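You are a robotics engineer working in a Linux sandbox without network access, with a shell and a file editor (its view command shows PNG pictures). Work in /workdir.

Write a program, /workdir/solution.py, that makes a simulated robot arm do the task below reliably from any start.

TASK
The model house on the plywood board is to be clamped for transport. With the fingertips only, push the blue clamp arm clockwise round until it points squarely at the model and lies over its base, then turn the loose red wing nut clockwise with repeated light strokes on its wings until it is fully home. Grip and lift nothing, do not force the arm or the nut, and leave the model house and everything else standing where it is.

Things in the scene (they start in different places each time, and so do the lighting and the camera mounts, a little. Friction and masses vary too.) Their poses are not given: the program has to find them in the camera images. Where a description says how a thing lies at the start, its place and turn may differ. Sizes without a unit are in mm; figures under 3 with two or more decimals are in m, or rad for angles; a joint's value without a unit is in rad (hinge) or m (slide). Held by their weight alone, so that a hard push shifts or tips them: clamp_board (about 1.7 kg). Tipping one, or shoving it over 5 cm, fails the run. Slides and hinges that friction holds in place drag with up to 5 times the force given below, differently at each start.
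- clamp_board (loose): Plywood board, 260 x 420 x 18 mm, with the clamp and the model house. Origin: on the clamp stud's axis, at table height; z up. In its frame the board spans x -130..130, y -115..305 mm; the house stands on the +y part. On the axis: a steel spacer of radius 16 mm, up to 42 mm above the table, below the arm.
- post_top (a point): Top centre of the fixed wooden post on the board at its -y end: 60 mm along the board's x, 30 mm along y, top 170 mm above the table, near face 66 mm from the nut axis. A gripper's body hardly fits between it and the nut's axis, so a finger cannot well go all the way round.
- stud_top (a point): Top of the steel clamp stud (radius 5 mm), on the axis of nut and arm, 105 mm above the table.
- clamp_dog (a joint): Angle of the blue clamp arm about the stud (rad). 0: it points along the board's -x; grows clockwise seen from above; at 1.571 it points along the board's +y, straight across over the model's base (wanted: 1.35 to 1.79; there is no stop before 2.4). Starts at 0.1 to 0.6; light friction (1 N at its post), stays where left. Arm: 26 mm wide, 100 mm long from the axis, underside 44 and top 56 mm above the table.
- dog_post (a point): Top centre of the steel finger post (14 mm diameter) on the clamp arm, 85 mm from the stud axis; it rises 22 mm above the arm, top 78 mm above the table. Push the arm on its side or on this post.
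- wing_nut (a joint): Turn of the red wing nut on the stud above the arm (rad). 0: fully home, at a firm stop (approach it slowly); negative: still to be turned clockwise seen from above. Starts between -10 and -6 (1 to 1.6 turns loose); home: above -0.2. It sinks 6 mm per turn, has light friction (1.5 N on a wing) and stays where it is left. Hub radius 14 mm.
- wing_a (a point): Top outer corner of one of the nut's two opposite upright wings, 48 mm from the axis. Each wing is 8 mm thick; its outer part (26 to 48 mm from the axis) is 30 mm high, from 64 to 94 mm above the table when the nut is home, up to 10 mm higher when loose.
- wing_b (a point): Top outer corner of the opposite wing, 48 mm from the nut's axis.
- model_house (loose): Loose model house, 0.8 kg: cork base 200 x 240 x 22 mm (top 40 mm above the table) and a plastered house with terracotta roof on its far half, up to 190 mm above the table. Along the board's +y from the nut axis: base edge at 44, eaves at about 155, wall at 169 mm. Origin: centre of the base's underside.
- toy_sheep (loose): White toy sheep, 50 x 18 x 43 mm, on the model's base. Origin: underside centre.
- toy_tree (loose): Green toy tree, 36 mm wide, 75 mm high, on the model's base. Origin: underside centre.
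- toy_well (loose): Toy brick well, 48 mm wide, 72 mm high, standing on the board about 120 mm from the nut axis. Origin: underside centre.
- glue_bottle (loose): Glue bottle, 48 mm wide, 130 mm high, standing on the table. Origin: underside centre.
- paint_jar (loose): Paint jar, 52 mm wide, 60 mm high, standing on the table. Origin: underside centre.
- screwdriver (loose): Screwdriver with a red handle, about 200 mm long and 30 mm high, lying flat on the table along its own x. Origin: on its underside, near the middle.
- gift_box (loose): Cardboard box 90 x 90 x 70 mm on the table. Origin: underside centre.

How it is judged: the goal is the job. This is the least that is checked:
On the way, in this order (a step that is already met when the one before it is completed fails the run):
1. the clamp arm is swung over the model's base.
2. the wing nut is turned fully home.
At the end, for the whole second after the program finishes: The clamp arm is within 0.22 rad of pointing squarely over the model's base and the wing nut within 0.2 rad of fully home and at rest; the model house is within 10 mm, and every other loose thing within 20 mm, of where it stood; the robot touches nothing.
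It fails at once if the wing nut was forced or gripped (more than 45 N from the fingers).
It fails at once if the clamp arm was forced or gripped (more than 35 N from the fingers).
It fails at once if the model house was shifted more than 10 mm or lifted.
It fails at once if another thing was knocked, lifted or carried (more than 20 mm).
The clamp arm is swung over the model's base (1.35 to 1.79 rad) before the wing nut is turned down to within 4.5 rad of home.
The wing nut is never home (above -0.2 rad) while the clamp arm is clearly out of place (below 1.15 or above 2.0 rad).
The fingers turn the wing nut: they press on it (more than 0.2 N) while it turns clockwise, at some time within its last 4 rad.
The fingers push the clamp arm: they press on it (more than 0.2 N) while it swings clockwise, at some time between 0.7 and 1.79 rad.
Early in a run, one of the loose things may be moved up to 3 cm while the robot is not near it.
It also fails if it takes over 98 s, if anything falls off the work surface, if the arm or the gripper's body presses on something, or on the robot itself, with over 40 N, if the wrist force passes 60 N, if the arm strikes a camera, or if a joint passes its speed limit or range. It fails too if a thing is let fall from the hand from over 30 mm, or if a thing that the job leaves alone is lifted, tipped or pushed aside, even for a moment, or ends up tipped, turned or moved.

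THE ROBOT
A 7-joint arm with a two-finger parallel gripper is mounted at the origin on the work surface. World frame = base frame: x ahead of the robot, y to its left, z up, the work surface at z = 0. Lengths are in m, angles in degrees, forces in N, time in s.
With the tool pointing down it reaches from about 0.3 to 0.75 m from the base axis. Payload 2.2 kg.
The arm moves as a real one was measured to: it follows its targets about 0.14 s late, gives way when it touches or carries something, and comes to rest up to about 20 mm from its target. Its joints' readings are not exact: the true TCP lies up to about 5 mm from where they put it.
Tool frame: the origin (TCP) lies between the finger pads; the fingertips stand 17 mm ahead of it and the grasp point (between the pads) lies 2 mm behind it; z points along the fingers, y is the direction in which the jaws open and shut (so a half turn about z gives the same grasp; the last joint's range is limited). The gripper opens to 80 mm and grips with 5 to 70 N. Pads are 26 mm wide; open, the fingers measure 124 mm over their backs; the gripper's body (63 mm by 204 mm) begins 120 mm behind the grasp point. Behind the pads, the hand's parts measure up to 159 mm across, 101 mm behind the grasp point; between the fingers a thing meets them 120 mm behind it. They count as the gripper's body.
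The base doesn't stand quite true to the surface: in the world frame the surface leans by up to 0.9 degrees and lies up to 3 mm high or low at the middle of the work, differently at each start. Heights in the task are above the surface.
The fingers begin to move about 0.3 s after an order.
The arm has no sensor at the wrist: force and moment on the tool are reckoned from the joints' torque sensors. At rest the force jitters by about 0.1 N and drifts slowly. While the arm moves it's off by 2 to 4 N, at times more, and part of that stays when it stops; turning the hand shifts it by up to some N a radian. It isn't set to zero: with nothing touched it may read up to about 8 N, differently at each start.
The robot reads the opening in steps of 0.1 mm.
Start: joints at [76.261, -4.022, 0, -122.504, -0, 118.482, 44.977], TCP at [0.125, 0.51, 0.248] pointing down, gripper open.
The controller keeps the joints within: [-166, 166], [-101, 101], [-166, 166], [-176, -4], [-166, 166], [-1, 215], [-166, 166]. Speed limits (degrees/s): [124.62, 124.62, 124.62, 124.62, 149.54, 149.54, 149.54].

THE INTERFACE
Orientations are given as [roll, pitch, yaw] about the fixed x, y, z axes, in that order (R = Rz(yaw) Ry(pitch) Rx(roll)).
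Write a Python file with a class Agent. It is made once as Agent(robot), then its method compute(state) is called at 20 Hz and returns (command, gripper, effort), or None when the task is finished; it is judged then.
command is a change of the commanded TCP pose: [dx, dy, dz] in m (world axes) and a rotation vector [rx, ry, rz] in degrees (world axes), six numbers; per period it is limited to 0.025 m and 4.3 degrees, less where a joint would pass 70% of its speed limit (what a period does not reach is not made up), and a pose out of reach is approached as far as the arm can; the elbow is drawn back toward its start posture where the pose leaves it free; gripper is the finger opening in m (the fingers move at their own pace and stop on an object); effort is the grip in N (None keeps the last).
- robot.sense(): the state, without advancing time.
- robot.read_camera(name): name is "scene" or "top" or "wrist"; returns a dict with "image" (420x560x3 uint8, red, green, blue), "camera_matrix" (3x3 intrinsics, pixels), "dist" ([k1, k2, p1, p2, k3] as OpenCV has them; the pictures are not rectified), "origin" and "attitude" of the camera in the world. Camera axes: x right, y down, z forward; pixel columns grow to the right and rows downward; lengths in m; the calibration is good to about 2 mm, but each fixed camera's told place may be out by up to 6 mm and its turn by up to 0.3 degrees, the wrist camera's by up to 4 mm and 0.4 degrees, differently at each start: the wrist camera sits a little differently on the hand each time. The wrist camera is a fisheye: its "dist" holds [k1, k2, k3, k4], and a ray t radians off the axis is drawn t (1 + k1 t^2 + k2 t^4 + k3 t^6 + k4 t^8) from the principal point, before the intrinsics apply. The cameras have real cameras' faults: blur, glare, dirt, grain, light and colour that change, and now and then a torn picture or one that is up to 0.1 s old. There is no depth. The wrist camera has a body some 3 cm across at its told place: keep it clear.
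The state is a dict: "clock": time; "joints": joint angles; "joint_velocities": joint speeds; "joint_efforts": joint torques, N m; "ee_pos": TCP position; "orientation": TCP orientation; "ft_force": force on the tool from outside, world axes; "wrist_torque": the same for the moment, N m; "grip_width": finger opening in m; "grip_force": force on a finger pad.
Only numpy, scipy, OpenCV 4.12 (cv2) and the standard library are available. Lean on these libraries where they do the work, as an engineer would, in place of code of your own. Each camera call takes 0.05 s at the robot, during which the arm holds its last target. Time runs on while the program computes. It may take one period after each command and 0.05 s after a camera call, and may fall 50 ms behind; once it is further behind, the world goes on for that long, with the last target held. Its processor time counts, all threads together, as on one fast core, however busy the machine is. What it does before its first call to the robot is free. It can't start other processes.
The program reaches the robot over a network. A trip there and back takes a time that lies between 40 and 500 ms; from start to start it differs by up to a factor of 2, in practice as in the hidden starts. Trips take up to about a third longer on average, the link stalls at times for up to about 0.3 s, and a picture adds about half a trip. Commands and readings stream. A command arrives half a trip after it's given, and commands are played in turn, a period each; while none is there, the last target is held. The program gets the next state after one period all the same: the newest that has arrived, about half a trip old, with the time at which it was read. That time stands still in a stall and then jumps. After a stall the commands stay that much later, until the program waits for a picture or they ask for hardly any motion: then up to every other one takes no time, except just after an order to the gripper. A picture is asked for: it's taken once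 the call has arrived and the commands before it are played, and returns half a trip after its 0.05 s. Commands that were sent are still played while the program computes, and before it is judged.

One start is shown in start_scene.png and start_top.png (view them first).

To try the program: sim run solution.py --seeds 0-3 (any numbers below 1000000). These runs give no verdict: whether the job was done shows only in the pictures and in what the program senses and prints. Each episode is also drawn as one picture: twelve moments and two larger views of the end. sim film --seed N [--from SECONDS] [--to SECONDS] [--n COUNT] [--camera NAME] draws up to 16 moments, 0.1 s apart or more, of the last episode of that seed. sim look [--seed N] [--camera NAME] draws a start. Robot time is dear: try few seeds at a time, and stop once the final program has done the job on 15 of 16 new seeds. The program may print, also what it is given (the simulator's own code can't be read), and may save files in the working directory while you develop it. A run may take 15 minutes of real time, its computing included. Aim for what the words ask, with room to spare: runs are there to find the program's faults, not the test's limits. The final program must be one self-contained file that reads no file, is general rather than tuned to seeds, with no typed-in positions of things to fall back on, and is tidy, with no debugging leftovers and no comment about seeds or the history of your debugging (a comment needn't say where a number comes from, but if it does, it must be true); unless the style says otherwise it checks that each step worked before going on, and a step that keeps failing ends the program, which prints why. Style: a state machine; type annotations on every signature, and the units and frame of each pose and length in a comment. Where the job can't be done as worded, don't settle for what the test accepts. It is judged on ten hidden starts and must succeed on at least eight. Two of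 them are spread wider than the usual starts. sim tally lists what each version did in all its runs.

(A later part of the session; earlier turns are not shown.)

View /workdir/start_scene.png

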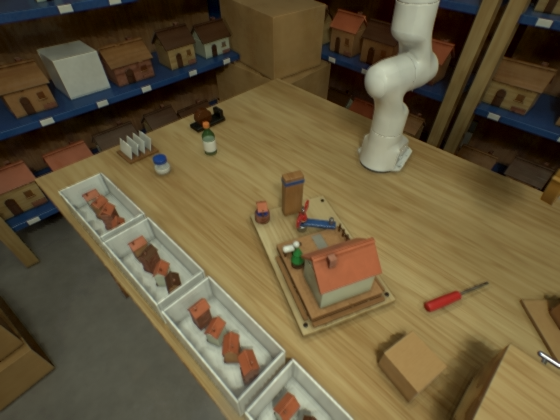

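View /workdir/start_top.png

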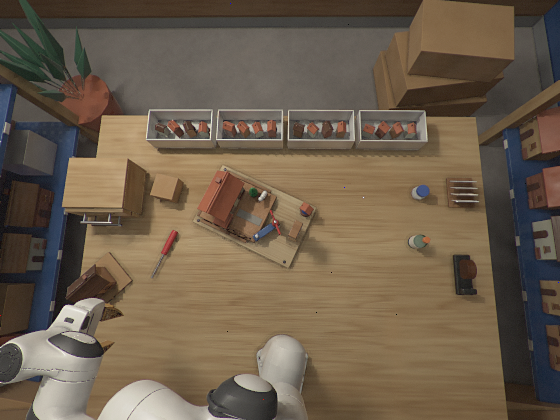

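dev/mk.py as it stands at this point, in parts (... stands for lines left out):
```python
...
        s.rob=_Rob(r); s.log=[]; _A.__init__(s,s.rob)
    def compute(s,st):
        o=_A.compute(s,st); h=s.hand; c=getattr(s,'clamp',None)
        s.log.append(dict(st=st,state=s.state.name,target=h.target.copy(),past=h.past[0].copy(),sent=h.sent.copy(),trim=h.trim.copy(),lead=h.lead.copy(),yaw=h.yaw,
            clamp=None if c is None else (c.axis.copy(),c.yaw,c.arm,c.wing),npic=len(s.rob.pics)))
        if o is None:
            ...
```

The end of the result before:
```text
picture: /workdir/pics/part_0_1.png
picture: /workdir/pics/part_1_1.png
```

View /workdir/pics/part_0_1.png

View /workdir/pics/part_1_1.png

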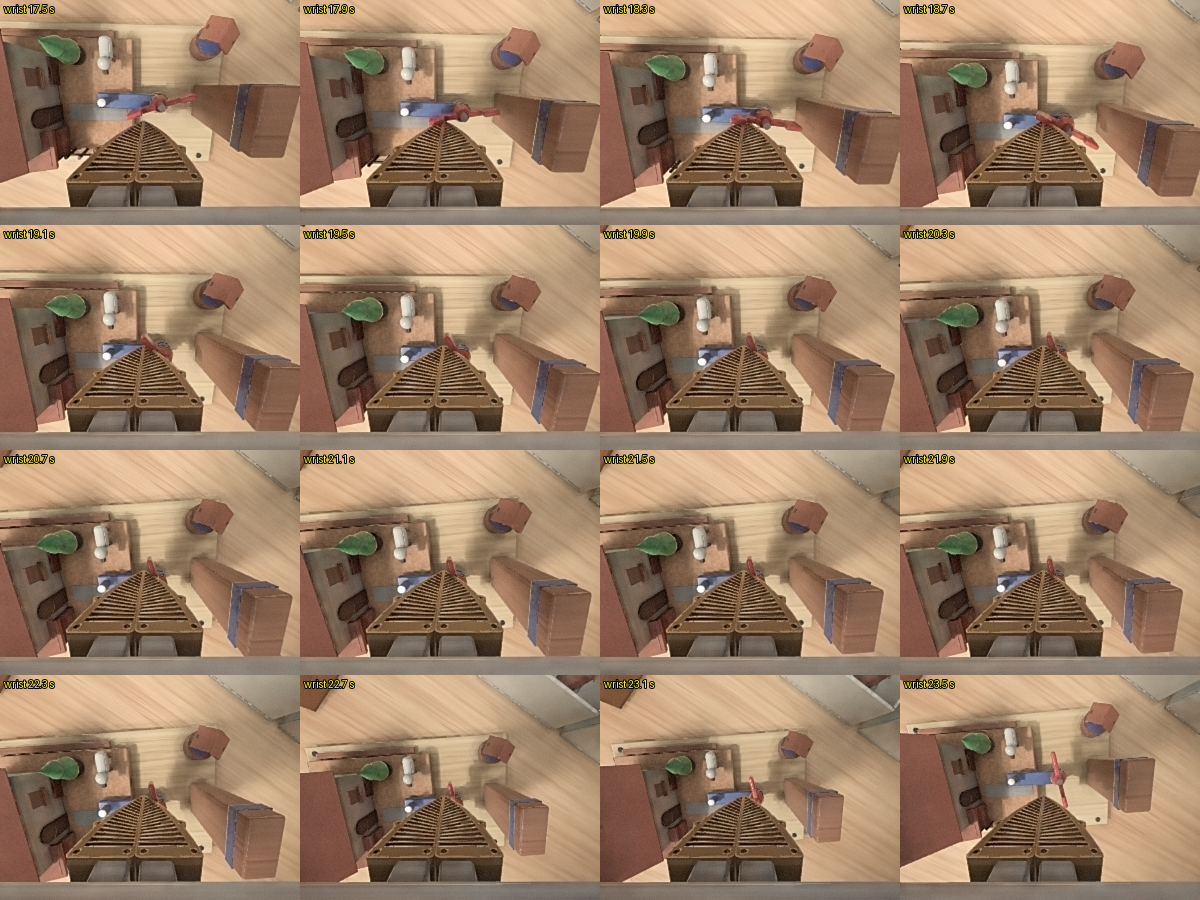

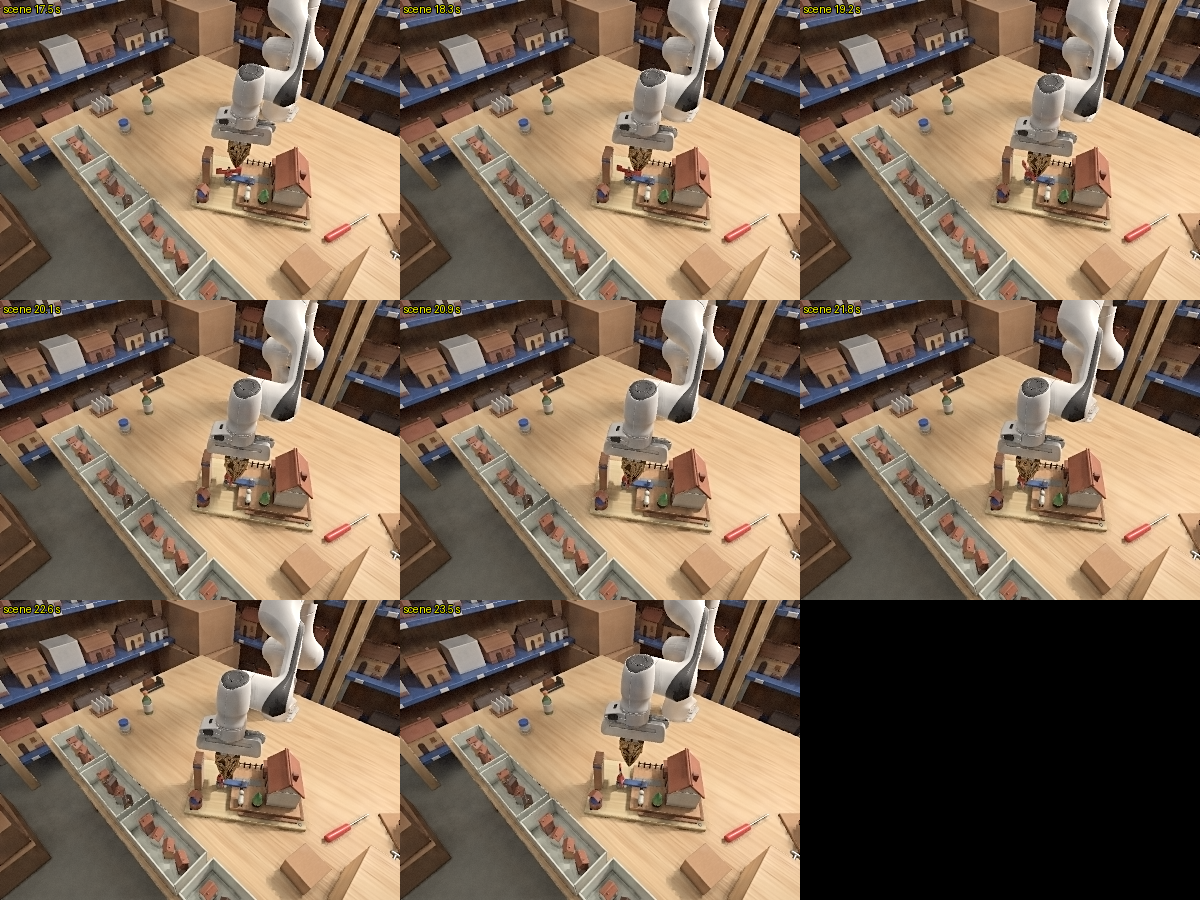

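```bash
cd /workdir; which gcc cc; cat > dev/fit.py <<'E'
import sys,pickle;sys.path[:0]=['.','dev']
from kin import *;from plot import plot
L=.2953
MASS=[(1,0.65),(2,3.2),(3,3.6),(4,1.2),(5,1.7),(6,.75)]
def frames(q):
    T=np.eye(4);Z=[];O=[]
    for (a,d,al),t in zip(DH,q):
        ca,sa=np.cos(np.radians(al)),np.sin(np.radians(al));c,s=np.cos(t),np.sin(t)
        T=T@np.array([[c,-s,0,a],[s*ca,c*ca,-sa,-sa*d],[s*sa,c*sa,ca,ca*d],[0,0,0,1]]);Z.append(T[:3,2]);O.append(T[:3,3])
    return np.array(Z),np.array(O)
def mass(q):
    Z,O=frames(q);M=np.eye(7)*.12
    for k,m,c in[(2,3.2,O[2]*.8+O[1]*.2),(3,3.6,O[3]*.72+O[4]*.28),(4,1.2,O[4]*.72+O[3]*.28),(5,1.7,O[5]*.35+O[6]*.65),(6,1.8,O[6]+.11*Z[6])]:
        J=np.cross(Z,c-O).T;J[:,k+1:]=0;M+=m*J.T@J
    return M
def load(f):
    log,_=pickle.load(open(f,'rb'))
    t=np.array([l[1]['clock'] for l in log]);q=np.radians([l[1]['joints'] for l in log]);P=np.array([l[2] for l in log]);Y=np.array([l[3] for l in log])
    k0=np.searchsorted(t,6.0);qd=[]
    for k in range(len(t)):
        x=q[min(k+14,len(t)-1)].copy();Rc=Rot.from_euler('xyz',[180,0,Y[k]],degrees=True).as_matrix()
        for _ in range(3):
            p,R,J=fk(x,L);x+=np.linalg.pinv(J)@np.r_[P[k]-p,Rot.from_matrix(Rc@R.T).as_rotvec()]
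        qd.append(x)
    ts=np.arange(t[k0],t[-1],.01);tt=t+np.arange(len(t))*1e-6
    qm=np.array([np.interp(ts,tt,q[:,j]) for j in range(7)]).T
    tc=tt.copy()
    for k in range(len(t)-2,0,-1): pass
    Js=np.array([fk(x,L)[2] for x in qm[::5]]).repeat(5,0);Ms=np.array([mass(x) for x in qm[::5]]).repeat(5,0)
    return ts,qm,tt,np.array(qd),Js,Ms
KQ=np.array([40,30,50,25,35,25,10.]);DQ=np.array([4,6,5,5,3,2,1.])
def sim(D,X,d):  # X: pop x params
    ts,qm,tt,qd,Js,Ms=D;n=len(X)
    kx=np.c_[np.tile(X[:,:1],3)*400,np.tile(X[:,1:2],3)*15];dx=X[:,2:3]*np.array([37,37,37,2,2,2]);dq=X[:,3:4]*DQ;Fc=X[:,4:11];b=X[:,11:18]
    q=np.tile(qm[0],(n,1));v=np.zeros((n,7));out=[];fr=np.zeros((n,7))
    for i,t in enumerate(ts):
        J=Js[i];u=t-d;k=np.clip(np.searchsorted(tt,u)-1,1,len(tt)-1);f=np.clip((u-tt[k])/.05,0,1)[:,None];e=qd[k-1]*(1-f)+qd[k]*f-q
        tau=((e@J.T)*kx-(v@J.T)*dx)@J+KQ*e-dq*v+b
        A=np.linalg.inv(Ms[i]+.01*(np.diag(DQ)+J.T@(np.array([37,37,37,2,2,2])[:,None]*J)))*.01
        v=v+(tau+fr)@A
        for it in range(2):
            for j in range(7):
                nf=np.clip(fr[:,j]-v[:,j]/A[j,j],-Fc[:,j],Fc[:,j]);v+=(nf-fr[:,j])[:,None]*A[j];fr[:,j]=nf
        q=q+.01*v
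        if i%10==0: out.append(((q-qm[i])@J.T)*[1e3,1e3,1e3,200,200,200])
    return np.array(out).transpose(1,0,2)
if __name__=='__main__':
    Ds=[load(f'data/ex{i}.pkl') for i in(0,1)]
    x=np.r_[1,1,1,1,1.2,1.2,1.1,1.4,.9,.7,.4,[0,1,0,-1,-.5,0,0]*2,.22,.22]
    def res(X): return np.hstack([sim(D,np.c_[X[:,:11],X[:,11+7*i:18+7*i]],X[:,25+i]).reshape(len(X),-1) for i,D in enumerate(Ds)])
    h=np.r_[[.04]*25,.01,.01]
    for it in range(9):
        r=res(np.vstack([x,x+np.diag(h)]));Jm=((r[1:]-r[0])/h[:,None]).T
        print(it,np.sqrt((r[0]**2).mean()),x.round(2),flush=True)
        if it<8: x=x-.8*np.linalg.solve(Jm.T@Jm+np.diag(.6/h**2),Jm.T@r[0])
    print(np.sqrt((r[0].reshape(-1,6)**2).mean(0)));np.save('data/fit.npy',x)
E
time python3 dev/fit.py
cat > dev/fb.py <<'E'
import sys,pickle;sys.path[:0]=['.','dev']
from kin import *;from plot import plot
log,_=pickle.load(open('data/a_5568.pkl','rb'));S=[l['st'] for l in log if l['st']['ee_pos'][2]>.125]
S2=[l[1] for l in pickle.load(open('data/ex0.pkl','rb'))[0]][:300]
P=[]
for S in(S,S2):
    F=np.array([s['ft_force'] for s in S]);R=Rot.from_euler('xyz',[s['orientation'] for s in S],degrees=True).as_matrix()
    A=np.concatenate([np.tile(np.eye(3),(len(S),1,1)),R[:,:,:2]],2).reshape(-1,5);c=np.linalg.lstsq(A,F.ravel(),rcond=None)[0];r=F-(A@c).reshape(-1,3);print(c,r.std(0))
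    k=np.arange(len(S));P+=[('F',k,list(F.T)),('res',k,list(r.T)),('yaw',k,[[s['orientation'][2] for s in S]])]
plot(P,'m.png')
E
python3 dev/fb.py
```

View /workdir/m.png

```text
0 1.5205177128511842 [ 1.    1.    1.    1.    1.2   1.2   1.1   1.4   0.9   0.7   0.4   0.
  1.    0.   -1.   -0.5   0.    0.    0.    1.    0.   -1.   -0.5   0.
  0.    0.22  0.22]
1 0.7043184175355837 [ 0.92  1.    1.03  0.92  0.85  1.17  0.81  1.05  0.94  0.75  0.4  -0.13
  1.09 -0.12 -0.88 -0.44 -0.17 -0.06 -0.51  1.16 -0.45 -0.74 -0.59 -0.07
 -0.06  0.22  0.25]
2 0.5869743282909412 [ 0.87  1.03  1.02  0.91  0.73  1.14  0.71  0.92  0.93  0.73  0.4  -0.14
  1.15 -0.14 -0.81 -0.43 -0.21 -0.08 -0.57  1.17 -0.55 -0.66 -0.6  -0.1
 -0.08  0.23  0.26]
3 0.56964508925975 [ 0.82  1.04  1.    0.91  0.66  1.12  0.64  0.85  0.92  0.71  0.4  -0.13
  1.14 -0.13 -0.76 -0.42 -0.21 -0.08 -0.55  1.15 -0.57 -0.61 -0.59 -0.11
 -0.08  0.23  0.26]
4 0.5674255275836743 [ 0.8   1.04  0.97  0.92  0.64  1.11  0.61  0.84  0.91  0.7   0.4  -0.12
  1.12 -0.12 -0.73 -0.42 -0.21 -0.08 -0.52  1.13 -0.58 -0.59 -0.58 -0.11
 -0.08  0.23  0.26]
5 0.5666257332511564 [ 0.78  1.04  0.95  0.93  0.63  1.1   0.6   0.83  0.91  0.7   0.4  -0.12
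  1.11 -0.11 -0.72 -0.42 -0.21 -0.08 -0.49  1.11 -0.59 -0.58 -0.57 -0.11
 -0.08  0.22  0.26]
6 0.5661275535110103 [ 0.77  1.03  0.93  0.93  0.62  1.1   0.6   0.83  0.9   0.7   0.4  -0.11
  1.1  -0.11 -0.71 -0.41 -0.2  -0.08 -0.47  1.1  -0.6  -0.57 -0.57 -0.11
 -0.08  0.22  0.25]
7 0.5658377695430626 [ 0.76  1.02  0.92  0.94  0.62  1.09  0.6   0.82  0.9   0.69  0.4  -0.11
  1.09 -0.1  -0.7  -0.41 -0.2  -0.08 -0.44  1.1  -0.62 -0.56 -0.56 -0.1
 -0.08  0.22  0.25]
8 0.5656454828292906 [ 0.76  1.02  0.92  0.94  0.62  1.09  0.59  0.82  0.9   0.69  0.4  -0.11
  1.09 -0.1  -0.7  -0.41 -0.2  -0.08 -0.43  1.09 -0.63 -0.56 -0.56 -0.1
 -0.08  0.22  0.25]
[0.86154048 0.65524728 0.67557938 0.32252311 0.3745884  0.21767577]
[-3.03650821  1.65404806 -1.42147056 -3.63787741  4.37548686] [0.77008287 0.75302853 0.84072752]
[-2.64837414e+00  1.10381405e-03 -4.97185924e+00  1.02364747e-01
  1.62264140e+00] [0.71866225 0.84253052 0.69586697]
which: no gcc in (/usr/local/sbin:/usr/local/bin:/usr/sbin:/usr/bin:/sbin:/bin)
which: no cc in (/usr/local/sbin:/usr/local/bin:/usr/sbin:/usr/bin:/sbin:/bin)

real	1m0.782s
user	0m56.531s
sys	0m0.417s
```

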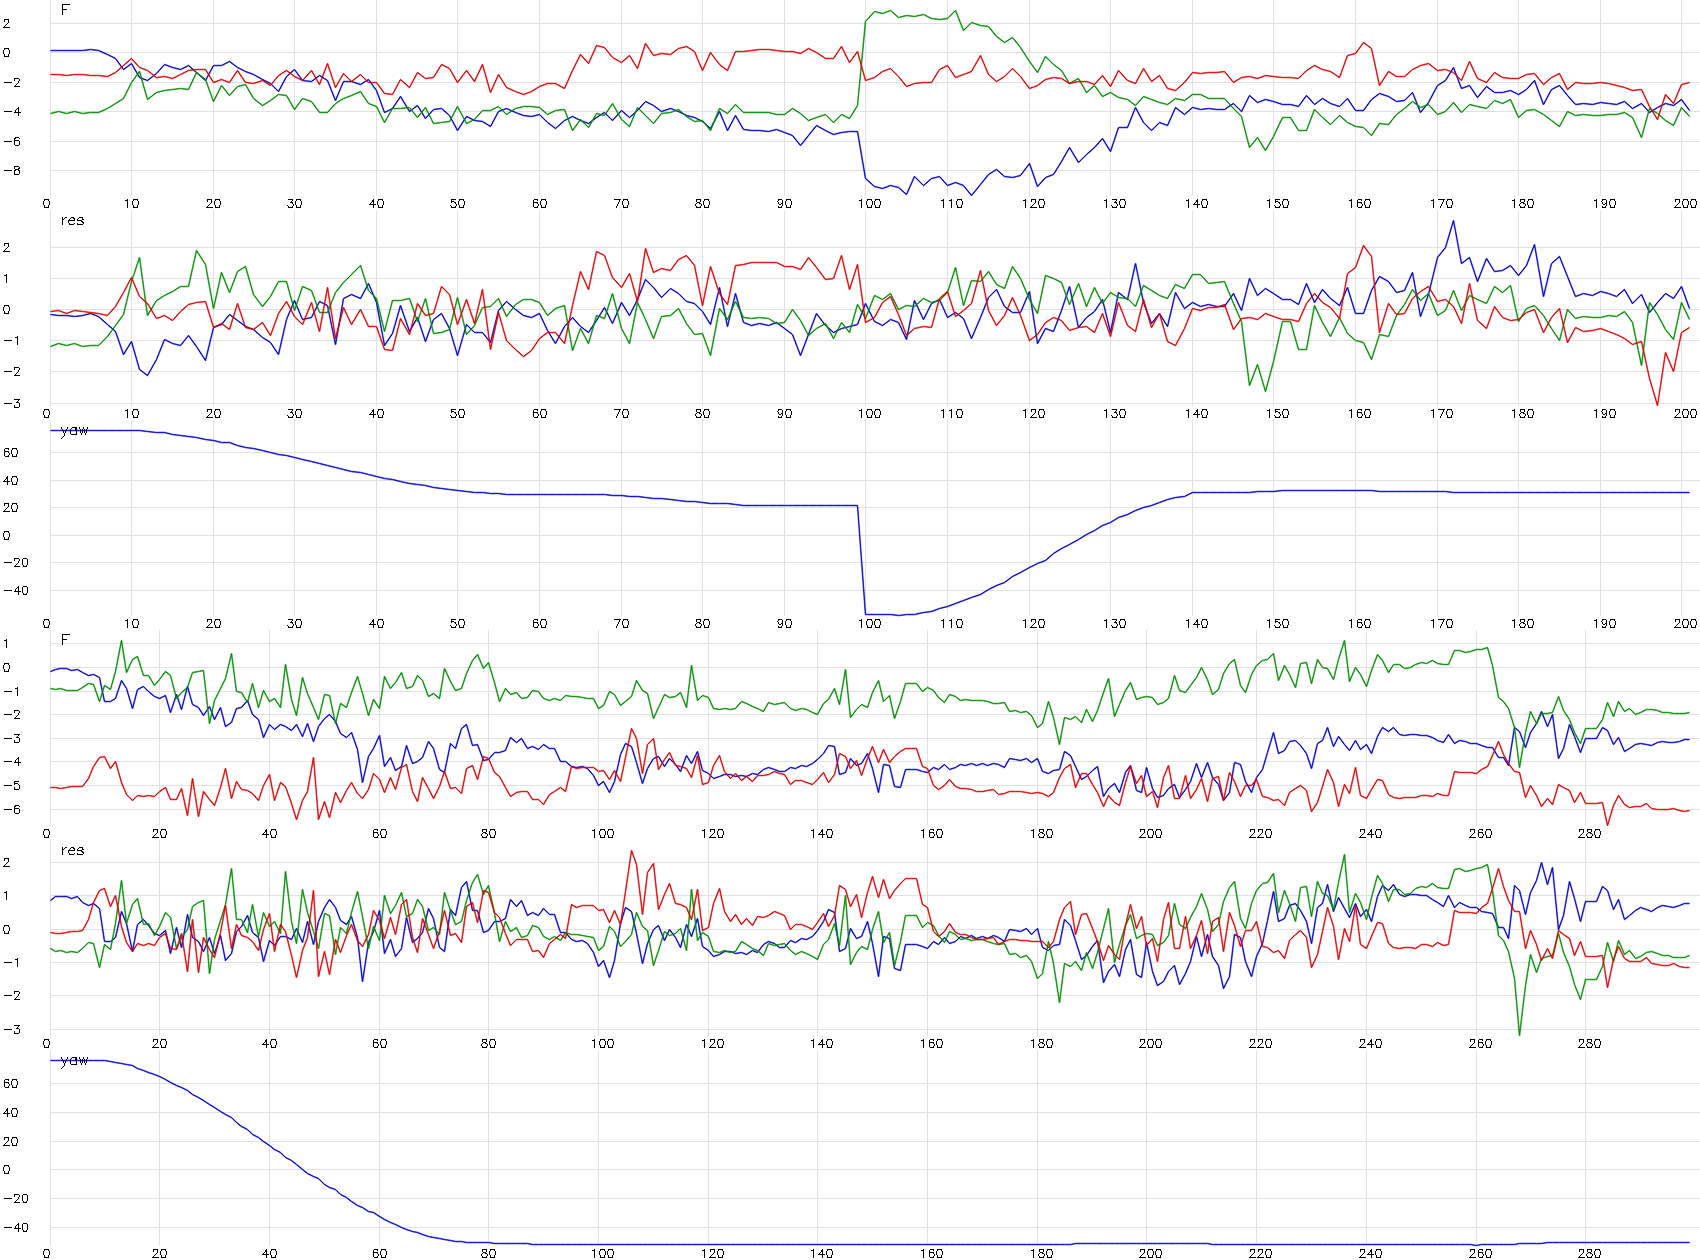

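```bash
cd /workdir; python3 - <<'E'
s=open('solution.py').read()
def rep(a,b,new):
    global s
    i=s.index(a);j=s.index(b,i) if b else len(s);s=s[:i]+new+s[j:]
rep('The shut fingers point down','Units are m','''The shut fingers point down and serve as one pusher. A fixed camera finds the clamp; the wrist
camera measures it before and after every push. The nut is turned in half-turn strokes that pass
on the house side, away from the wooden post, and its stop is found by feel.

A stiff nut takes nearly as much force as slides the board. So the hand turns with the wing and
bears on its very tip, for the longest lever, and leans down on it, which holds the board in place.

''')
rep('# Robot.','class StepFailed','''# Robot.
PERIOD = 0.05               # s
TIME_LIMIT = 98.0           # s
TIP_AHEAD = 0.017           # m, fingertips along tool z
FINGER_HALF_WIDTH = 0.013   # m, along tool x
YAW_RANGE = np.radians([-110, 200])  # rad, world yaw less the TCP's azimuth, as joint 7 allows
YAW_RATE = 1.05             # rad/s, mean over a move

# Arm model, fitted to the arm's own readings in free motion.
LINKS = ((0.0, 0.333, 0), (0.0, 0.0, -90), (0.0, 0.316, 90), (0.0825, 0.0, 90),
         (-0.0825, 0.384, -90), (0.0, 0.0, 90), (0.088, 0.0, 90))   # modified DH: a (m), d (m), twist (deg)
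TOOL_STIFFNESS = np.diag([340.0, 340.0, 340.0, 15.0, 15.0, 15.0])   # N/m and N m/rad, world axes
JOINT_STIFFNESS = np.diag([40.0, 30.0, 50.0, 25.0, 35.0, 25.0, 10.0])       # N m/rad
JOINT_FRICTION = np.array([0.70, 1.12, 0.68, 0.90, 0.92, 0.72, 0.40])       # N m
JOINT_BIAS = np.array([-0.33, 1.15, -0.33, -0.72, -0.50, -0.15, -0.08])     # N m

# Clamp: radii from the stud axis and heights above the table, m.
STUD_RADIUS, HUB_RADIUS = 0.005, 0.014
WING_RADIUS, WING_HALF_THICKNESS, WING_TOP = 0.048, 0.004, 0.099  # top: midway between loose and home
ARM_LENGTH, ARM_HALF_WIDTH, ARM_TOP = 0.100, 0.013, 0.056
ARM_START, ARM_GOAL, ARM_TOLERANCE = 0.35, np.pi / 2, 0.12        # rad, bearings
NUT_LEAST_TURN, NUT_MOST_TURN = 6.0, 10.0                         # rad, from the start to home
BOARD_EDGES = np.array([    # m, board frame: the two ends of each straight edge seen from above
    [[0.130, -0.050, 0.018], [0.130, 0.120, 0.018]],      # board
    [[-0.130, -0.110, 0.018], [-0.130, 0.040, 0.018]],
    [[-0.125, -0.115, 0.018], [-0.050, -0.115, 0.018]],
    [[-0.050, 0.044, 0.040], [0.095, 0.044, 0.040]],      # model's base
    [[-0.028, -0.096, 0.170], [0.028, -0.096, 0.170]],    # top of the wooden post
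    [[-0.028, -0.066, 0.170], [0.028, -0.066, 0.170]],
    [[0.030, -0.094, 0.170], [0.030, -0.068, 0.170]],
    [[-0.030, -0.094, 0.170], [-0.030, -0.068, 0.170]],
])


@dataclass(frozen=True)
class Contact:
    """How the sloping back of a finger is held against a part that turns about the stud."""
    radius: float           # m, of the fingertips from the stud axis
    height: float           # m, of the fingertips above the table
    trail: float            # rad, bearing of the part less that of the fingertips
    facing: float           # rad, bearing along which tool x points less that of the part
    lean: float             # downward force per N of pushing force


ON_ARM = Contact(radius=0.081, height=0.060, trail=0.22, facing=np.pi, lean=0.6)  # on its finger post
ON_WING = Contact(radius=0.049, height=0.078, trail=0.36, facing=0.32, lean=1.2)  # on its outer corner

# Fingertip paths.
TRAVEL_HEIGHT, HOVER_HEIGHT = 0.245, 0.126  # m above the table
SURVEY_RADIUS, LOOK_RADIUS = 0.075, 0.052   # m from the stud axis
LOOK_TURN = 0.45                            # rad, hand's yaw less the board's for a look
ENTRY_GAP = 0.010                           # m, between the finger and the part on the way down
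FIRST_WING, LAST_WING = 0.2, np.pi + 0.5    # rad, span of a stroke; keeps the fingers off the wooden post

# Speeds, m/s.
TRAVEL_SPEED, MOVE_SPEED, LOWER_SPEED = 0.22, 0.08, 0.05
PUSH_SPEED, FEEL_SPEED, CREEP_SPEED = 0.036, 0.016, 0.005

# Forces, N.
BUMP_FORCE = 7.0            # stops the fingers on their way down
PUSH_FORCE_MAX = 11.0       # ends any push
LEAN_FORCE_MAX = 8.0
STOP_FORCE = 3.0            # rise above the nut's drag that marks its stop

MAX_TRIES = 3


''')
rep('def wing_standoff','# -------','')
s=s.replace('''    def bearing(self, direction''','''    def direction(self, bearing: float) -> float:
        """World direction of a bearing, rad, anticlockwise from world x and not wrapped."""
        return self.yaw + np.pi - bearing

    def bearing(self, direction''').replace("return heading(self.yaw + np.pi - bearing)","return heading(self.direction(bearing))")
rep('class Hand:','# ----------------------------------------------------------------------------------- state','''def jacobian(joints: Array, tcp: Array) -> Array:
    """6 x 7 Jacobian, world axes, at joint angles (rad) that put the TCP at `tcp` (m, world)."""
    axes, origin, columns = np.eye(3), np.zeros(3), []
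    for (length, offset, twist), angle in zip(LINKS, joints):
        origin = origin + length * axes[:, 0]
        axes = axes @ Rotation.from_euler("XZ", [np.radians(twist), angle]).as_matrix()
        origin = origin + offset * axes[:, 2]
        columns.append(np.r_[np.cross(axes[:, 2], tcp - origin), axes[:, 2]])
    return np.array(columns).T


class ForceGauge:
    """Contact force. The reading's offset, part fixed in the world and part in the hand, is learnt in free air."""

    def __init__(self) -> None:
        self.normal, self.moment = np.zeros((5, 5)), np.zeros(5)   # least-squares sums
        self.recent: deque[Array] = deque(maxlen=4)
        self.force = np.zeros(3)                                   # N, world: on the fingers

    def update(self, reading: Reading, free: bool) -> None:
        """Take in a reading; `free` says that the fingers surely touch nothing."""
        tool = Rotation.from_euler("xyz", reading["orientation"], degrees=True).as_matrix()
        basis, raw = np.hstack([np.eye(3), tool[:, :2]]), np.asarray(reading["ft_force"])
        if free:
            self.normal = 0.995 * self.normal + basis.T @ basis
            self.moment = 0.995 * self.moment + basis.T @ raw
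        self.recent.append(raw - basis @ np.linalg.solve(self.normal + 0.05 * np.eye(5), self.moment))
        self.force = np.median(self.recent, axis=0)


class Hand:
    """Keeps the fingertips on a reference path in spite of the arm's friction, sag and give."""

    REVERSAL = 0.002        # rad of joint travel over which the friction feed-forward builds up
    TRIM_GAIN = 1.2         # 1/s
    TRIM_SLACK = 0.001      # m, error that is left alone
    TRIM_MAX = 0.020        # m

    def __init__(self, reading: Reading) -> None:
        self.gauge = ForceGauge()
        self.clock = -1.0                           # s, when the newest reading was taken
        self.stale = 0                              # periods since a new reading came
        self.read(reading)
        self.target = self.tip.copy()               # m, world: reference for the fingertips
        self.yaw = float(np.radians(reading["orientation"][2]))  # rad, world: reference for tool x
        self.sent = np.r_[self.target, 0.0, 0.0, self.yaw]       # m and rad, world: commanded so far
        self.press = np.zeros(3)                    # N, world: force the tips are to exert
        self.sliding = np.zeros(7)                  # -1..1, the way each joint last moved
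        self.trim = np.zeros(3)                     # m, world: integral of the tracking error
        self.past = deque([self.target] * 20, maxlen=20)         # references, newest first
        self.lags: deque[int] = deque([8] * 5, maxlen=60)

    @property
    def lag(self) -> int:
        """Periods from giving a command to reading its effect."""
        return int(np.median(self.lags))

    def read(self, reading: Reading) -> None:
        """Take in the robot's newest state."""
        self.stale = self.stale + 1 if reading["clock"] == self.clock else 0
        if self.stale:
            return
        self.clock, tcp = reading["clock"], np.asarray(reading["ee_pos"])
        self.tip = tcp - [0.0, 0.0, TIP_AHEAD]      # m, world
        self.gauge.update(reading, free=self.tip[2] > HOVER_HEIGHT - 0.008)
        self.jacobian = jacobian(np.radians(reading["joints"]), tcp)
        stiffness = self.jacobian.T @ TOOL_STIFFNESS @ self.jacobian + JOINT_STIFFNESS
        self.yielding = self.jacobian @ np.linalg.inv(stiffness)    # tool shift per joint torque
        self.compliance = self.yielding @ self.jacobian[:3].T       # tool shift per force on the tool

    def aim(self, target: Array, yaw: float, press: Array | None = None) -> None:
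        """Advance the reference (m and rad, world) by a period; `press` in N, world, if in contact."""
        yaw = float(np.clip(yaw, *(np.arctan2(target[1], target[0]) + YAW_RANGE)))
        moving = [0, 1, 3, 4, 5, 6]                 # the controller holds the elbow, joint 3, still
        turn = np.linalg.solve(self.jacobian[:, moving], np.r_[target - self.target, 0.0, 0.0, yaw - self.yaw])
        self.sliding[moving] = np.clip(self.sliding[moving] + turn / self.REVERSAL, -1.0, 1.0)
        self.sliding[2] = self.sliding[0]           # it bears much the same load as joint 1
        if press is None and not self.stale:
            self.learn()
        self.target, self.yaw, self.press = target, yaw, np.zeros(3) if press is None else press
        self.past.appendleft(target)

    def learn(self) -> None:
        """Update the lag and the trim from the tracking error in free motion."""
        lag = min(self.lag, len(self.past) - 2)
        error, travel = self.past[lag] - self.tip, self.past[lag - 1] - self.past[lag + 1]
        if np.linalg.norm(travel) > 0.006:
            self.lags.append(int(np.linalg.norm(np.array(self.past) - self.tip, axis=1).argmin()))
        if np.linalg.norm(travel) > 0.0002:         # the error along the path is mostly delay
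            error -= travel * (error @ travel) / (travel @ travel)
        error = np.clip(error - np.clip(error, -self.TRIM_SLACK, self.TRIM_SLACK), -0.005, 0.005)
        self.trim = np.clip(self.trim + self.TRIM_GAIN * PERIOD * error, -self.TRIM_MAX, self.TRIM_MAX)

    def command(self) -> Array:
        """Change of the commanded pose since the last call: m and degrees, world axes."""
        wanted = (np.r_[self.target + self.trim, 0.0, 0.0, self.yaw] + self.compliance @ self.press
                  + self.yielding @ (JOINT_FRICTION * self.sliding - JOINT_BIAS))
        change = wanted - self.sent
        change /= max(1.0, np.linalg.norm(change[:3]) / 0.024, np.linalg.norm(change[3:]) / np.radians(4.2))
        before, after = (Rotation.from_rotvec([pose[3], pose[4], 0.0]) * Rotation.from_rotvec([0.0, 0.0, pose[5]])
                         for pose in (self.sent, self.sent + change))
        self.sent = self.sent + change
        return np.r_[change[:3], (after * before.inv()).as_rotvec(degrees=True)]

    def move(self, goal: Array, yaw: float, speed: float, guard: bool = False) -> Generator[None, None, bool]:
        """Go straight to a goal (m and rad, world) at a mean speed (m/s); False if a guarded move bumps."""
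        start, start_yaw = self.target, self.yaw
        duration = max(np.linalg.norm(goal - start) / speed, abs(yaw - start_yaw) / YAW_RATE, 0.4)
        phase = np.linspace(0, 1, round(duration / PERIOD) + 2)[1:-1]
        pace = np.minimum(np.minimum(phase, 1 - phase), 0.25)  # trapezoid
        for share in np.cumsum(pace) / pace.sum():
            if guard and np.linalg.norm(self.gauge.force) > BUMP_FORCE:
                return False
            self.aim(start + share * (goal - start), start_yaw + share * (yaw - start_yaw))
            yield
        return True

    def settle(self, tolerance: float, patience: float) -> Generator[None, None, None]:
        """Hold until the tips are within `tolerance` m of the reference, for at most `patience` s."""
        for tick in range(round(patience / PERIOD)):
            if tick >= 4 and np.linalg.norm(self.tip - self.target) < tolerance:
                return
            self.aim(self.target, self.yaw)
            yield


@dataclass
class Push:
    """Outcome of a push round the stud."""
    bearing: float          # rad, where the part should now be
    blocked: bool           # it ended at the force limit
    drags: list[float]      # N, resistance felt while the part moved


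''')
rep('    def survey(self)',None,'''    def survey(self) -> Step:
        """Measure the board's heading and the arm from above everything on the table."""
        clamp = self.clamp
        above = clamp.point(-LOOK_TURN, SURVEY_RADIUS, TRAVEL_HEIGHT)
        yield from self.hand.move(above, clamp.yaw + LOOK_TURN, TRAVEL_SPEED)
        yield from self.hand.settle(0.010, patience=0.8)
        picture = self.camera.take()
        axis, _, nut_score = measure_nut(picture, clamp.axis, 0.05)
        arm, arm_score = measure_arm(picture, axis)
        yaw, board_score = measure_board(picture, axis, wrap(arm + ARM_START - np.pi))
        if nut_score < 0.12 or arm_score < 0.12 or board_score < 1.15:
            self.note_failure("the wrist camera cannot make out the clamp")
            return State.FIND_CLAMP
        clamp.axis, clamp.yaw = axis, yaw
        clamp.arm = clamp.bearing(arm, ARM_START)
        return State.SWING_ARM

    def swing_arm(self) -> Step:
        """Lower the tips behind the arm and push its finger post round."""
        yield from self.approach(ON_ARM, self.clamp.arm)
        yield from self.inspect()
        yield from self.stroke(ON_ARM, self.clamp.arm, ARM_GOAL, PUSH_FORCE_MAX, np.inf)
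        return State.CHECK_ARM

    def check_arm(self) -> Step:
        """See that the arm points at the model."""
        yield from self.look()
        print(f"Arm at {self.clamp.arm:.2f} rad.")
        if self.clamp.arm > ARM_GOAL + 1.5 * ARM_TOLERANCE:
            raise StepFailed("the arm has gone past the model")
        if self.clamp.arm < ARM_GOAL - ARM_TOLERANCE:
            self.note_failure("the arm is short of the model")
            return State.SWING_ARM
        return State.STROKE_NUT

    def stroke_nut(self) -> Step:
        """Lower the tips behind a wing and push it round, slowly wherever the stop may come."""
        wing = self.clamp.wing
        loose_until = wing + NUT_LEAST_TURN - 0.3 - self.turned  # rad, bearing
        limit = PUSH_FORCE_MAX
        if self.drags and loose_until < LAST_WING:
            limit = min(limit, float(np.median(self.drags)) + STOP_FORCE)
        yield from self.approach(ON_WING, wing)
        self.push = yield from self.stroke(ON_WING, wing, LAST_WING, limit, loose_until)
        return State.CHECK_NUT

    def check_nut(self) -> Step:
        """See how far the nut turned. It is home when a stroke meets the stop and turns it no more."""
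        clamp, push, before = self.clamp, self.push, self.clamp.wing
        yield from self.look()
        gained = push.bearing + wrap(clamp.wing - push.bearing, np.pi) - before
        self.turned += gained
        print(f"Nut turned {gained:.2f} rad, {self.turned:.2f} in all{', stop felt' * push.blocked}.")
        if abs(clamp.arm - ARM_GOAL) > 0.2:
            raise StepFailed("the arm has left its place")
        if self.turned > NUT_MOST_TURN + 1.0:
            raise StepFailed("the nut has no stop")
        self.drags += push.drags
        if gained < 0.1:
            if push.blocked and self.turned > NUT_LEAST_TURN - 0.3:
                print("The nut is home.")
                return State.WITHDRAW
            self.note_failure("the stroke did not turn the nut")
        if self.hand.clock > TIME_LIMIT - 12.0:
            raise StepFailed("no time is left for another stroke")
        return State.STROKE_NUT

    def withdraw(self) -> Step:
        """Raise the hand clear of the clamp."""
        goal = np.r_[self.hand.target[:2], max(self.hand.target[2], HOVER_HEIGHT + 0.03)]
        yield from self.hand.move(goal, self.hand.yaw, MOVE_SPEED)
        yield from self.hand.settle(0.010, patience=0.6)
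        return State.DONE

    # Actions shared by the states.

    def look(self) -> Generator[None, None, None]:
        """Hover where the wrist camera sees the whole clamp, and measure it."""
        clamp = self.clamp
        yield from self.hand.move(clamp.point(-0.1, LOOK_RADIUS, HOVER_HEIGHT), clamp.yaw + LOOK_TURN, MOVE_SPEED)
        yield from self.inspect()

    def inspect(self) -> Generator[None, None, None]:
        """Measure the stud axis, the arm and the wings from where the hand hovers."""
        clamp = self.clamp
        for _ in range(MAX_TRIES):
            yield from self.hand.settle(0.010, patience=0.4)
            picture = self.camera.take()
            axis, wing, nut_score = measure_nut(picture, clamp.axis, 0.020)
            arm, arm_score = measure_arm(picture, axis)
            if nut_score > 0.12 and arm_score > 0.12:
                if np.linalg.norm(axis - clamp.axis) > 0.012:
                    raise StepFailed("the board has slid")
                clamp.axis = axis
                clamp.arm = clamp.bearing(arm, ARM_GOAL)
                clamp.wing = clamp.bearing(wing, FIRST_WING + np.pi / 2, np.pi)
                return
        raise StepFailed("the wrist camera has lost sight of the clamp")

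    def pose(self, contact: Contact, bearing: float, height: float) -> tuple[Array, float]:
        """Fingertips (m, world) at a height (m), and yaw (rad, world), to touch a part at a bearing (rad)."""
        return (self.clamp.point(bearing - contact.trail, contact.radius, height),
                self.clamp.direction(bearing + contact.facing))

    def approach(self, contact: Contact, bearing: float) -> Generator[None, None, None]:
        """Hover just behind a part that is at a bearing (rad)."""
        yield from self.hand.move(*self.pose(contact, bearing - ENTRY_GAP / contact.radius, HOVER_HEIGHT), MOVE_SPEED)

    def stroke(self, contact: Contact, start: float, end: float, limit: float,
               loose_until: float) -> Generator[None, None, Push]:
        """Go down behind a part, push it from one bearing to another (rad) and rise again."""
        hand, entry = self.hand, start - ENTRY_GAP / contact.radius
        push = Push(start, False, [])
        if (yield from hand.move(*self.pose(contact, entry, contact.height), LOWER_SPEED, guard=True)):
            yield from hand.settle(0.004, patience=0.6)
            push = yield from self.sweep(contact, entry, end, limit, loose_until)
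            push.bearing = max(push.bearing, start)
        back = -0.005 * self.clamp.clockwise(push.bearing)  # m, world
        yield from hand.move(np.r_[(hand.target + back)[:2], HOVER_HEIGHT], hand.yaw, MOVE_SPEED)
        return push

    def sweep(self, contact: Contact, start: float, end: float, limit: float,
              loose_until: float) -> Generator[None, None, Push]:
        """Push clockwise between two bearings (rad) with at most `limit` N, slowly past `loose_until`.

        The arm gives way under load, so a drive angle runs steadily ahead, and the reference trails
        it by the give that is measured.
        """
        hand, clamp, radius = self.hand, self.clamp, contact.radius
        drive = deque([start] * (hand.lag + 1), maxlen=hand.lag + 1)  # rad, bearings, oldest first
        give = lean = 0.0                                             # rad and N
        bearing = reached = start
        drags: list[float] = []
        while bearing < end:
            offset = hand.tip - clamp.axis
            reached = clamp.bearing(np.arctan2(offset[1], offset[0]), reached) + contact.trail
            load = float(-hand.gauge.force @ clamp.clockwise(reached))
            if load > limit or give * radius > 0.035:
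                hand.aim(*self.pose(contact, reached, contact.height), press=np.zeros(3))
                return Push(reached, True, drags)
            if not hand.stale:
                give += 0.2 * (drive[0] - reached - give)
                lean += 0.2 * (np.clip(contact.lean * load, 0.0, LEAN_FORCE_MAX) - lean)
                if start + 0.5 < reached < loose_until:
                    drags.append(load)
            speed = PUSH_SPEED if bearing < loose_until else FEEL_SPEED
            speed = min(speed, CREEP_SPEED + 3.0 * (end - bearing) * radius)
            if load > limit - STOP_FORCE / 2:
                speed = CREEP_SPEED
            drive.append(drive[-1] + (speed * PERIOD / radius if hand.stale < 2 else 0.0))
            bearing = drive[-1] - give
            ahead, down = clamp.clockwise(bearing), np.array([0.0, 0.0, -lean])
            spring = ahead @ hand.compliance[:3]                      # m along the path per N
            thrust = (give * radius - spring @ down) / (spring @ ahead)  # N
            hand.aim(*self.pose(contact, bearing, contact.height), press=thrust * ahead + down)
            yield
        for _ in range(3):  # the arm catches up
            yield
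        return Push(end, False, drags)
''')
s=s.replace("self.stroke: Push                   #","self.push: Push                     #")
open('solution.py','w').write(s)
E
sed -i "s/past=h.past\[0\].copy(),sent=h.sent.copy()/past=h.past[h.lag+1].copy(),sent=h.sent[:3].copy(),F=h.gauge.force.copy(),lag=h.lag/; s/lead=h.lead.copy()/lead=h.press.copy()*1e-3/" dev/mk.py
sed -i "s/^F=np.array.*/F=np.array([l['F'] for l in L])/; s/Ft=np.array(\[-f@c.clockwise(x)/Ft=np.array([-f@c.clockwise(x+.3)/; s/f@c.outward(x)/f@c.outward(x+.3)/" dev/show.py
cat > dev/off.py <<'E'
"""Own offline model: fitted arm + point contacts + sliding board; vision replaced by truth."""
import sys,pickle,importlib;sys.path[:0]=['.','dev']
from kin import *;from fit import mass,KQ,DQ,L
import logged as S
def run(seed,fn=None,mu_b=.33,fac=None,delay=None,mu=1.,verbose=True):
    g=np.random.default_rng(seed);fac=fac or g.uniform(1,5);delay=delay or g.uniform(.12,.26)
    q=np.radians([76.261,-4.022,0,-122.504,0,118.482,44.977]);q0=q.copy();qd=q.copy();v=np.zeros(7);fr=np.zeros(7);pc,Rc,_=fk(q,L)
    Fc=np.array([.66,1.12,.64,.85,.92,.71,.4])*g.uniform(.85,1.15,7);b=np.array([-.33,1.14,-.33,-.7,-.5,-.15,-.08])+g.normal(0,.12,7)
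    kx=np.array([350.]*3+[15]*3);dx=np.array([37.]*3+[2]*3)
    W=S.Clamp(np.array([g.uniform(.43,.62),g.uniform(-.18,.18),0]),g.uniform(-.85,.85),g.uniform(.1,.6));ax0=W.axis.copy();home=np.pi*4;W.wing=home-g.uniform(6,10)
    err=np.r_[g.normal(0,.0015,2),0];dz=g.normal(0,.003);bw=g.normal(0,2,3);bt=np.r_[g.normal(0,3,2),0];anch={};T=[0.];hist=[];Q=[];peak=[0,0];F=np.zeros(3);maxq7=[0]
    def state():
        p,R,J=fk(q,L);return dict(clock=T[0],joints=np.degrees(q),ee_pos=p,orientation=Rot.from_matrix(R).as_euler('xyz',degrees=True),ft_force=F+bw+R@bt+g.normal(0,.6,3)+np.linalg.pinv(J.T)[:3]@(fr*-.25))
    def tick():
        nonlocal q,v,qd,pc,Rc,F
        old=qd.copy()
        if Q and Q[0][0]<=T[0]+1e-6:
            c=Q.pop(0)[1];pc=pc+c[:3];Rc=Rot.from_rotvec(c[3:],degrees=True).as_matrix()@Rc
        for k in range(2):
            p,R,J=fk(qd,L);P=np.linalg.pinv(J);qd=qd+P@np.r_[pc-p,Rot.from_matrix(Rc@R.T).as_rotvec()]+(k==0)*.03*(np.eye(7)-P@J)@(q0-qd)
        dt=.005;p,R,J=fk(q,L);D=np.diag(DQ)+J.T@(dx[:,None]*J);A=np.linalg.inv(mass(q)+dt*D)*dt;K=J.T@(kx[:,None]*J)+np.diag(KQ);qs=q.copy();ps=p;Rs=R
        for i in range(10):
            d=J@(q-qs);p=ps+d[:3];R=Rs+np.cross(d[3:],Rs.T).T;F=np.zeros(3);M=np.zeros(3)
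            for name,ang,r,z,off,tq in[('a',W.arm,.085,.078,.007,.085*fac),('w0',W.wing,.047,.094+(home-W.wing)*.001,.004,.06*fac),('w1',W.wing+np.pi,.047,.094+(home-W.wing)*.001,.004,.06*fac)]:
                c=W.point(ang,r,z+dz)-off*W.clockwise(ang);l=R.T@(c-p);h=.017-l[2];sg=np.sign(R[:,1]@W.clockwise(ang));pen=(S.half_thickness(h)-sg*l[1])*.9
                if h<0 or abs(l[0])>.013 or pen<0 or pen>.008: anch.pop(name,0);continue
                n=np.array([0,sg*.9,.436]);a=anch.setdefault(name,l.copy());t=a-l;t-=n*(t@n);N=4000*pen;ft=3000*t
                if np.linalg.norm(ft)>mu*N: ft*=mu*N/np.linalg.norm(ft);anch[name]=l+ft/3000
                f=R@(N*n+ft);F-=f;M-=np.cross(c-p,f);ex=f@W.clockwise(ang)-tq/r
                if ex>0:
                    if name=='a':W.arm+=ex/4000/r
                    else: W.wing=min(home,W.wing+ex/4000/r)
                hf=np.hypot(*f[:2]);cap=mu_b*(25-f[2]);peak[0]=max(peak[0],hf);peak[1]=max(peak[1],hf/cap)
                if hf>cap: W.axis[:2]+=f[:2]/hf*(hf-cap)/4000
            u=old+(qd-old)*(i+1)/10
            v=v+A@(K@(u-q)-D@v+b+fr+J.T@np.r_[F,M])
            for it in range(2):
                for j in range(7):
                    nf=min(max(fr[j]-v[j]/A[j,j],-Fc[j]),Fc[j]);v+=(nf-fr[j])*A[j];fr[j]=nf
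            q=q+dt*v
        T[0]+=.05;hist.append(state());maxq7[0]=max(maxq7[0],abs(np.degrees(q[6])))
    hist.append(state());nd=int(round(delay/.05));n1=nd//2
    class Rob:
        def sense(s): return hist[max(0,len(hist)-1-n1)]
        def read_camera(s,n):
            for _ in range(int(nd*1.5)+3): tick()
            return dict(origin=[seed*1e-6])
    S.Picture=lambda c:None;S.WristCamera.take=lambda s:s.robot.read_camera('w')
    S.locate_clamp=lambda p:(S.Clamp(W.axis+err*3,W.yaw+.35-W.arm,.35),1)
    S.measure_nut=lambda p,a,s:(W.axis+err+np.r_[g.normal(0,.0005,2),0],W.direction(W.wing)+g.normal(0,.015),1)
    S.measure_arm=lambda p,a:(W.direction(W.arm),1);S.measure_board=lambda p,a,y:(W.yaw+g.normal(0,.01),2)
    S.TAG='off';r=Rob();ag=S.Agent(r);need=home-W.wing
    if not verbose: S.print=lambda *a:print(*a) if 'Gave' in a[0] or 'again' in a[0] else None
    while T[0]<110:
        o=ag.compute(r.sense())
        if o is None:break
        Q.append((T[0]+(nd-n1)*.05,o[0]));tick()
    print('seed %d fac %.1f delay %.2f need %.1f | T %.1f arm %.2f nut %.2f slid %.1f peak %.1f use %.2f q7 %.0f lag %d'%(seed,fac,delay,need,T[0],W.arm,W.wing-home,np.linalg.norm(W.axis-ax0)*1e3,*peak,maxq7[0],ag.hand.lag),flush=True)
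if __name__=='__main__':
    for s in sys.argv[2:]: run(int(s),fac=float(sys.argv[1]),verbose=len(sys.argv)==3)
E
python3 dev/mk.py off; time python3 dev/off.py 5 1; python3 dev/show.py off_0001
```

View /workdir/m.png

```text
Arm at 1.61 rad.
Nut turned 1.27 rad, 1.27 in all.
Nut turned 3.18 rad, 4.45 in all.
Nut turned 2.59 rad, 7.04 in all, stop felt.
Nut turned -0.02 rad, 7.02 in all, stop felt.
The nut is home.
LOG off_0001 wing end 3.13 shift [-6. -6.  0.] drag p50/80 [6.3 7.2] axis [ 0.516 -0.133  0.   ] yaw -9
seed 1 fac 5.0 delay 0.19 need 7.0 | T 56.5 arm 1.61 nut 0.00 slid 1.2 peak 11.1 use 1.01 q7 137 lag 7
0.0 FIND_CLAMP [ 516.2 -133.     0. ] [-0.02  0.35  0.  ]
4.0 SWING_ARM [ 516.2 -132.3    0. ] [-0.16  0.2   0.  ]
6.2 SWING_ARM [ 515.9 -132.5    0. ] [-0.16  0.2   2.36]
15.1 STROKE_NUT [ 516.3 -131.     0. ] [-0.16  1.61  2.39]
22.8 STROKE_NUT [ 516.2 -131.7    0. ] [-0.16  1.61  0.53]
34.0 STROKE_NUT [ 515.6 -132.5    0. ] [-0.16  1.61  0.56]
47.6 STROKE_NUT [ 515.8 -132.9    0. ] [-0.16  1.61  3.15]
55.3 WITHDRAW [ 515.8 -133.     0. ] [-0.16  1.61  3.13]

real	0m19.159s
user	0m17.840s
sys	0m0.384s
```

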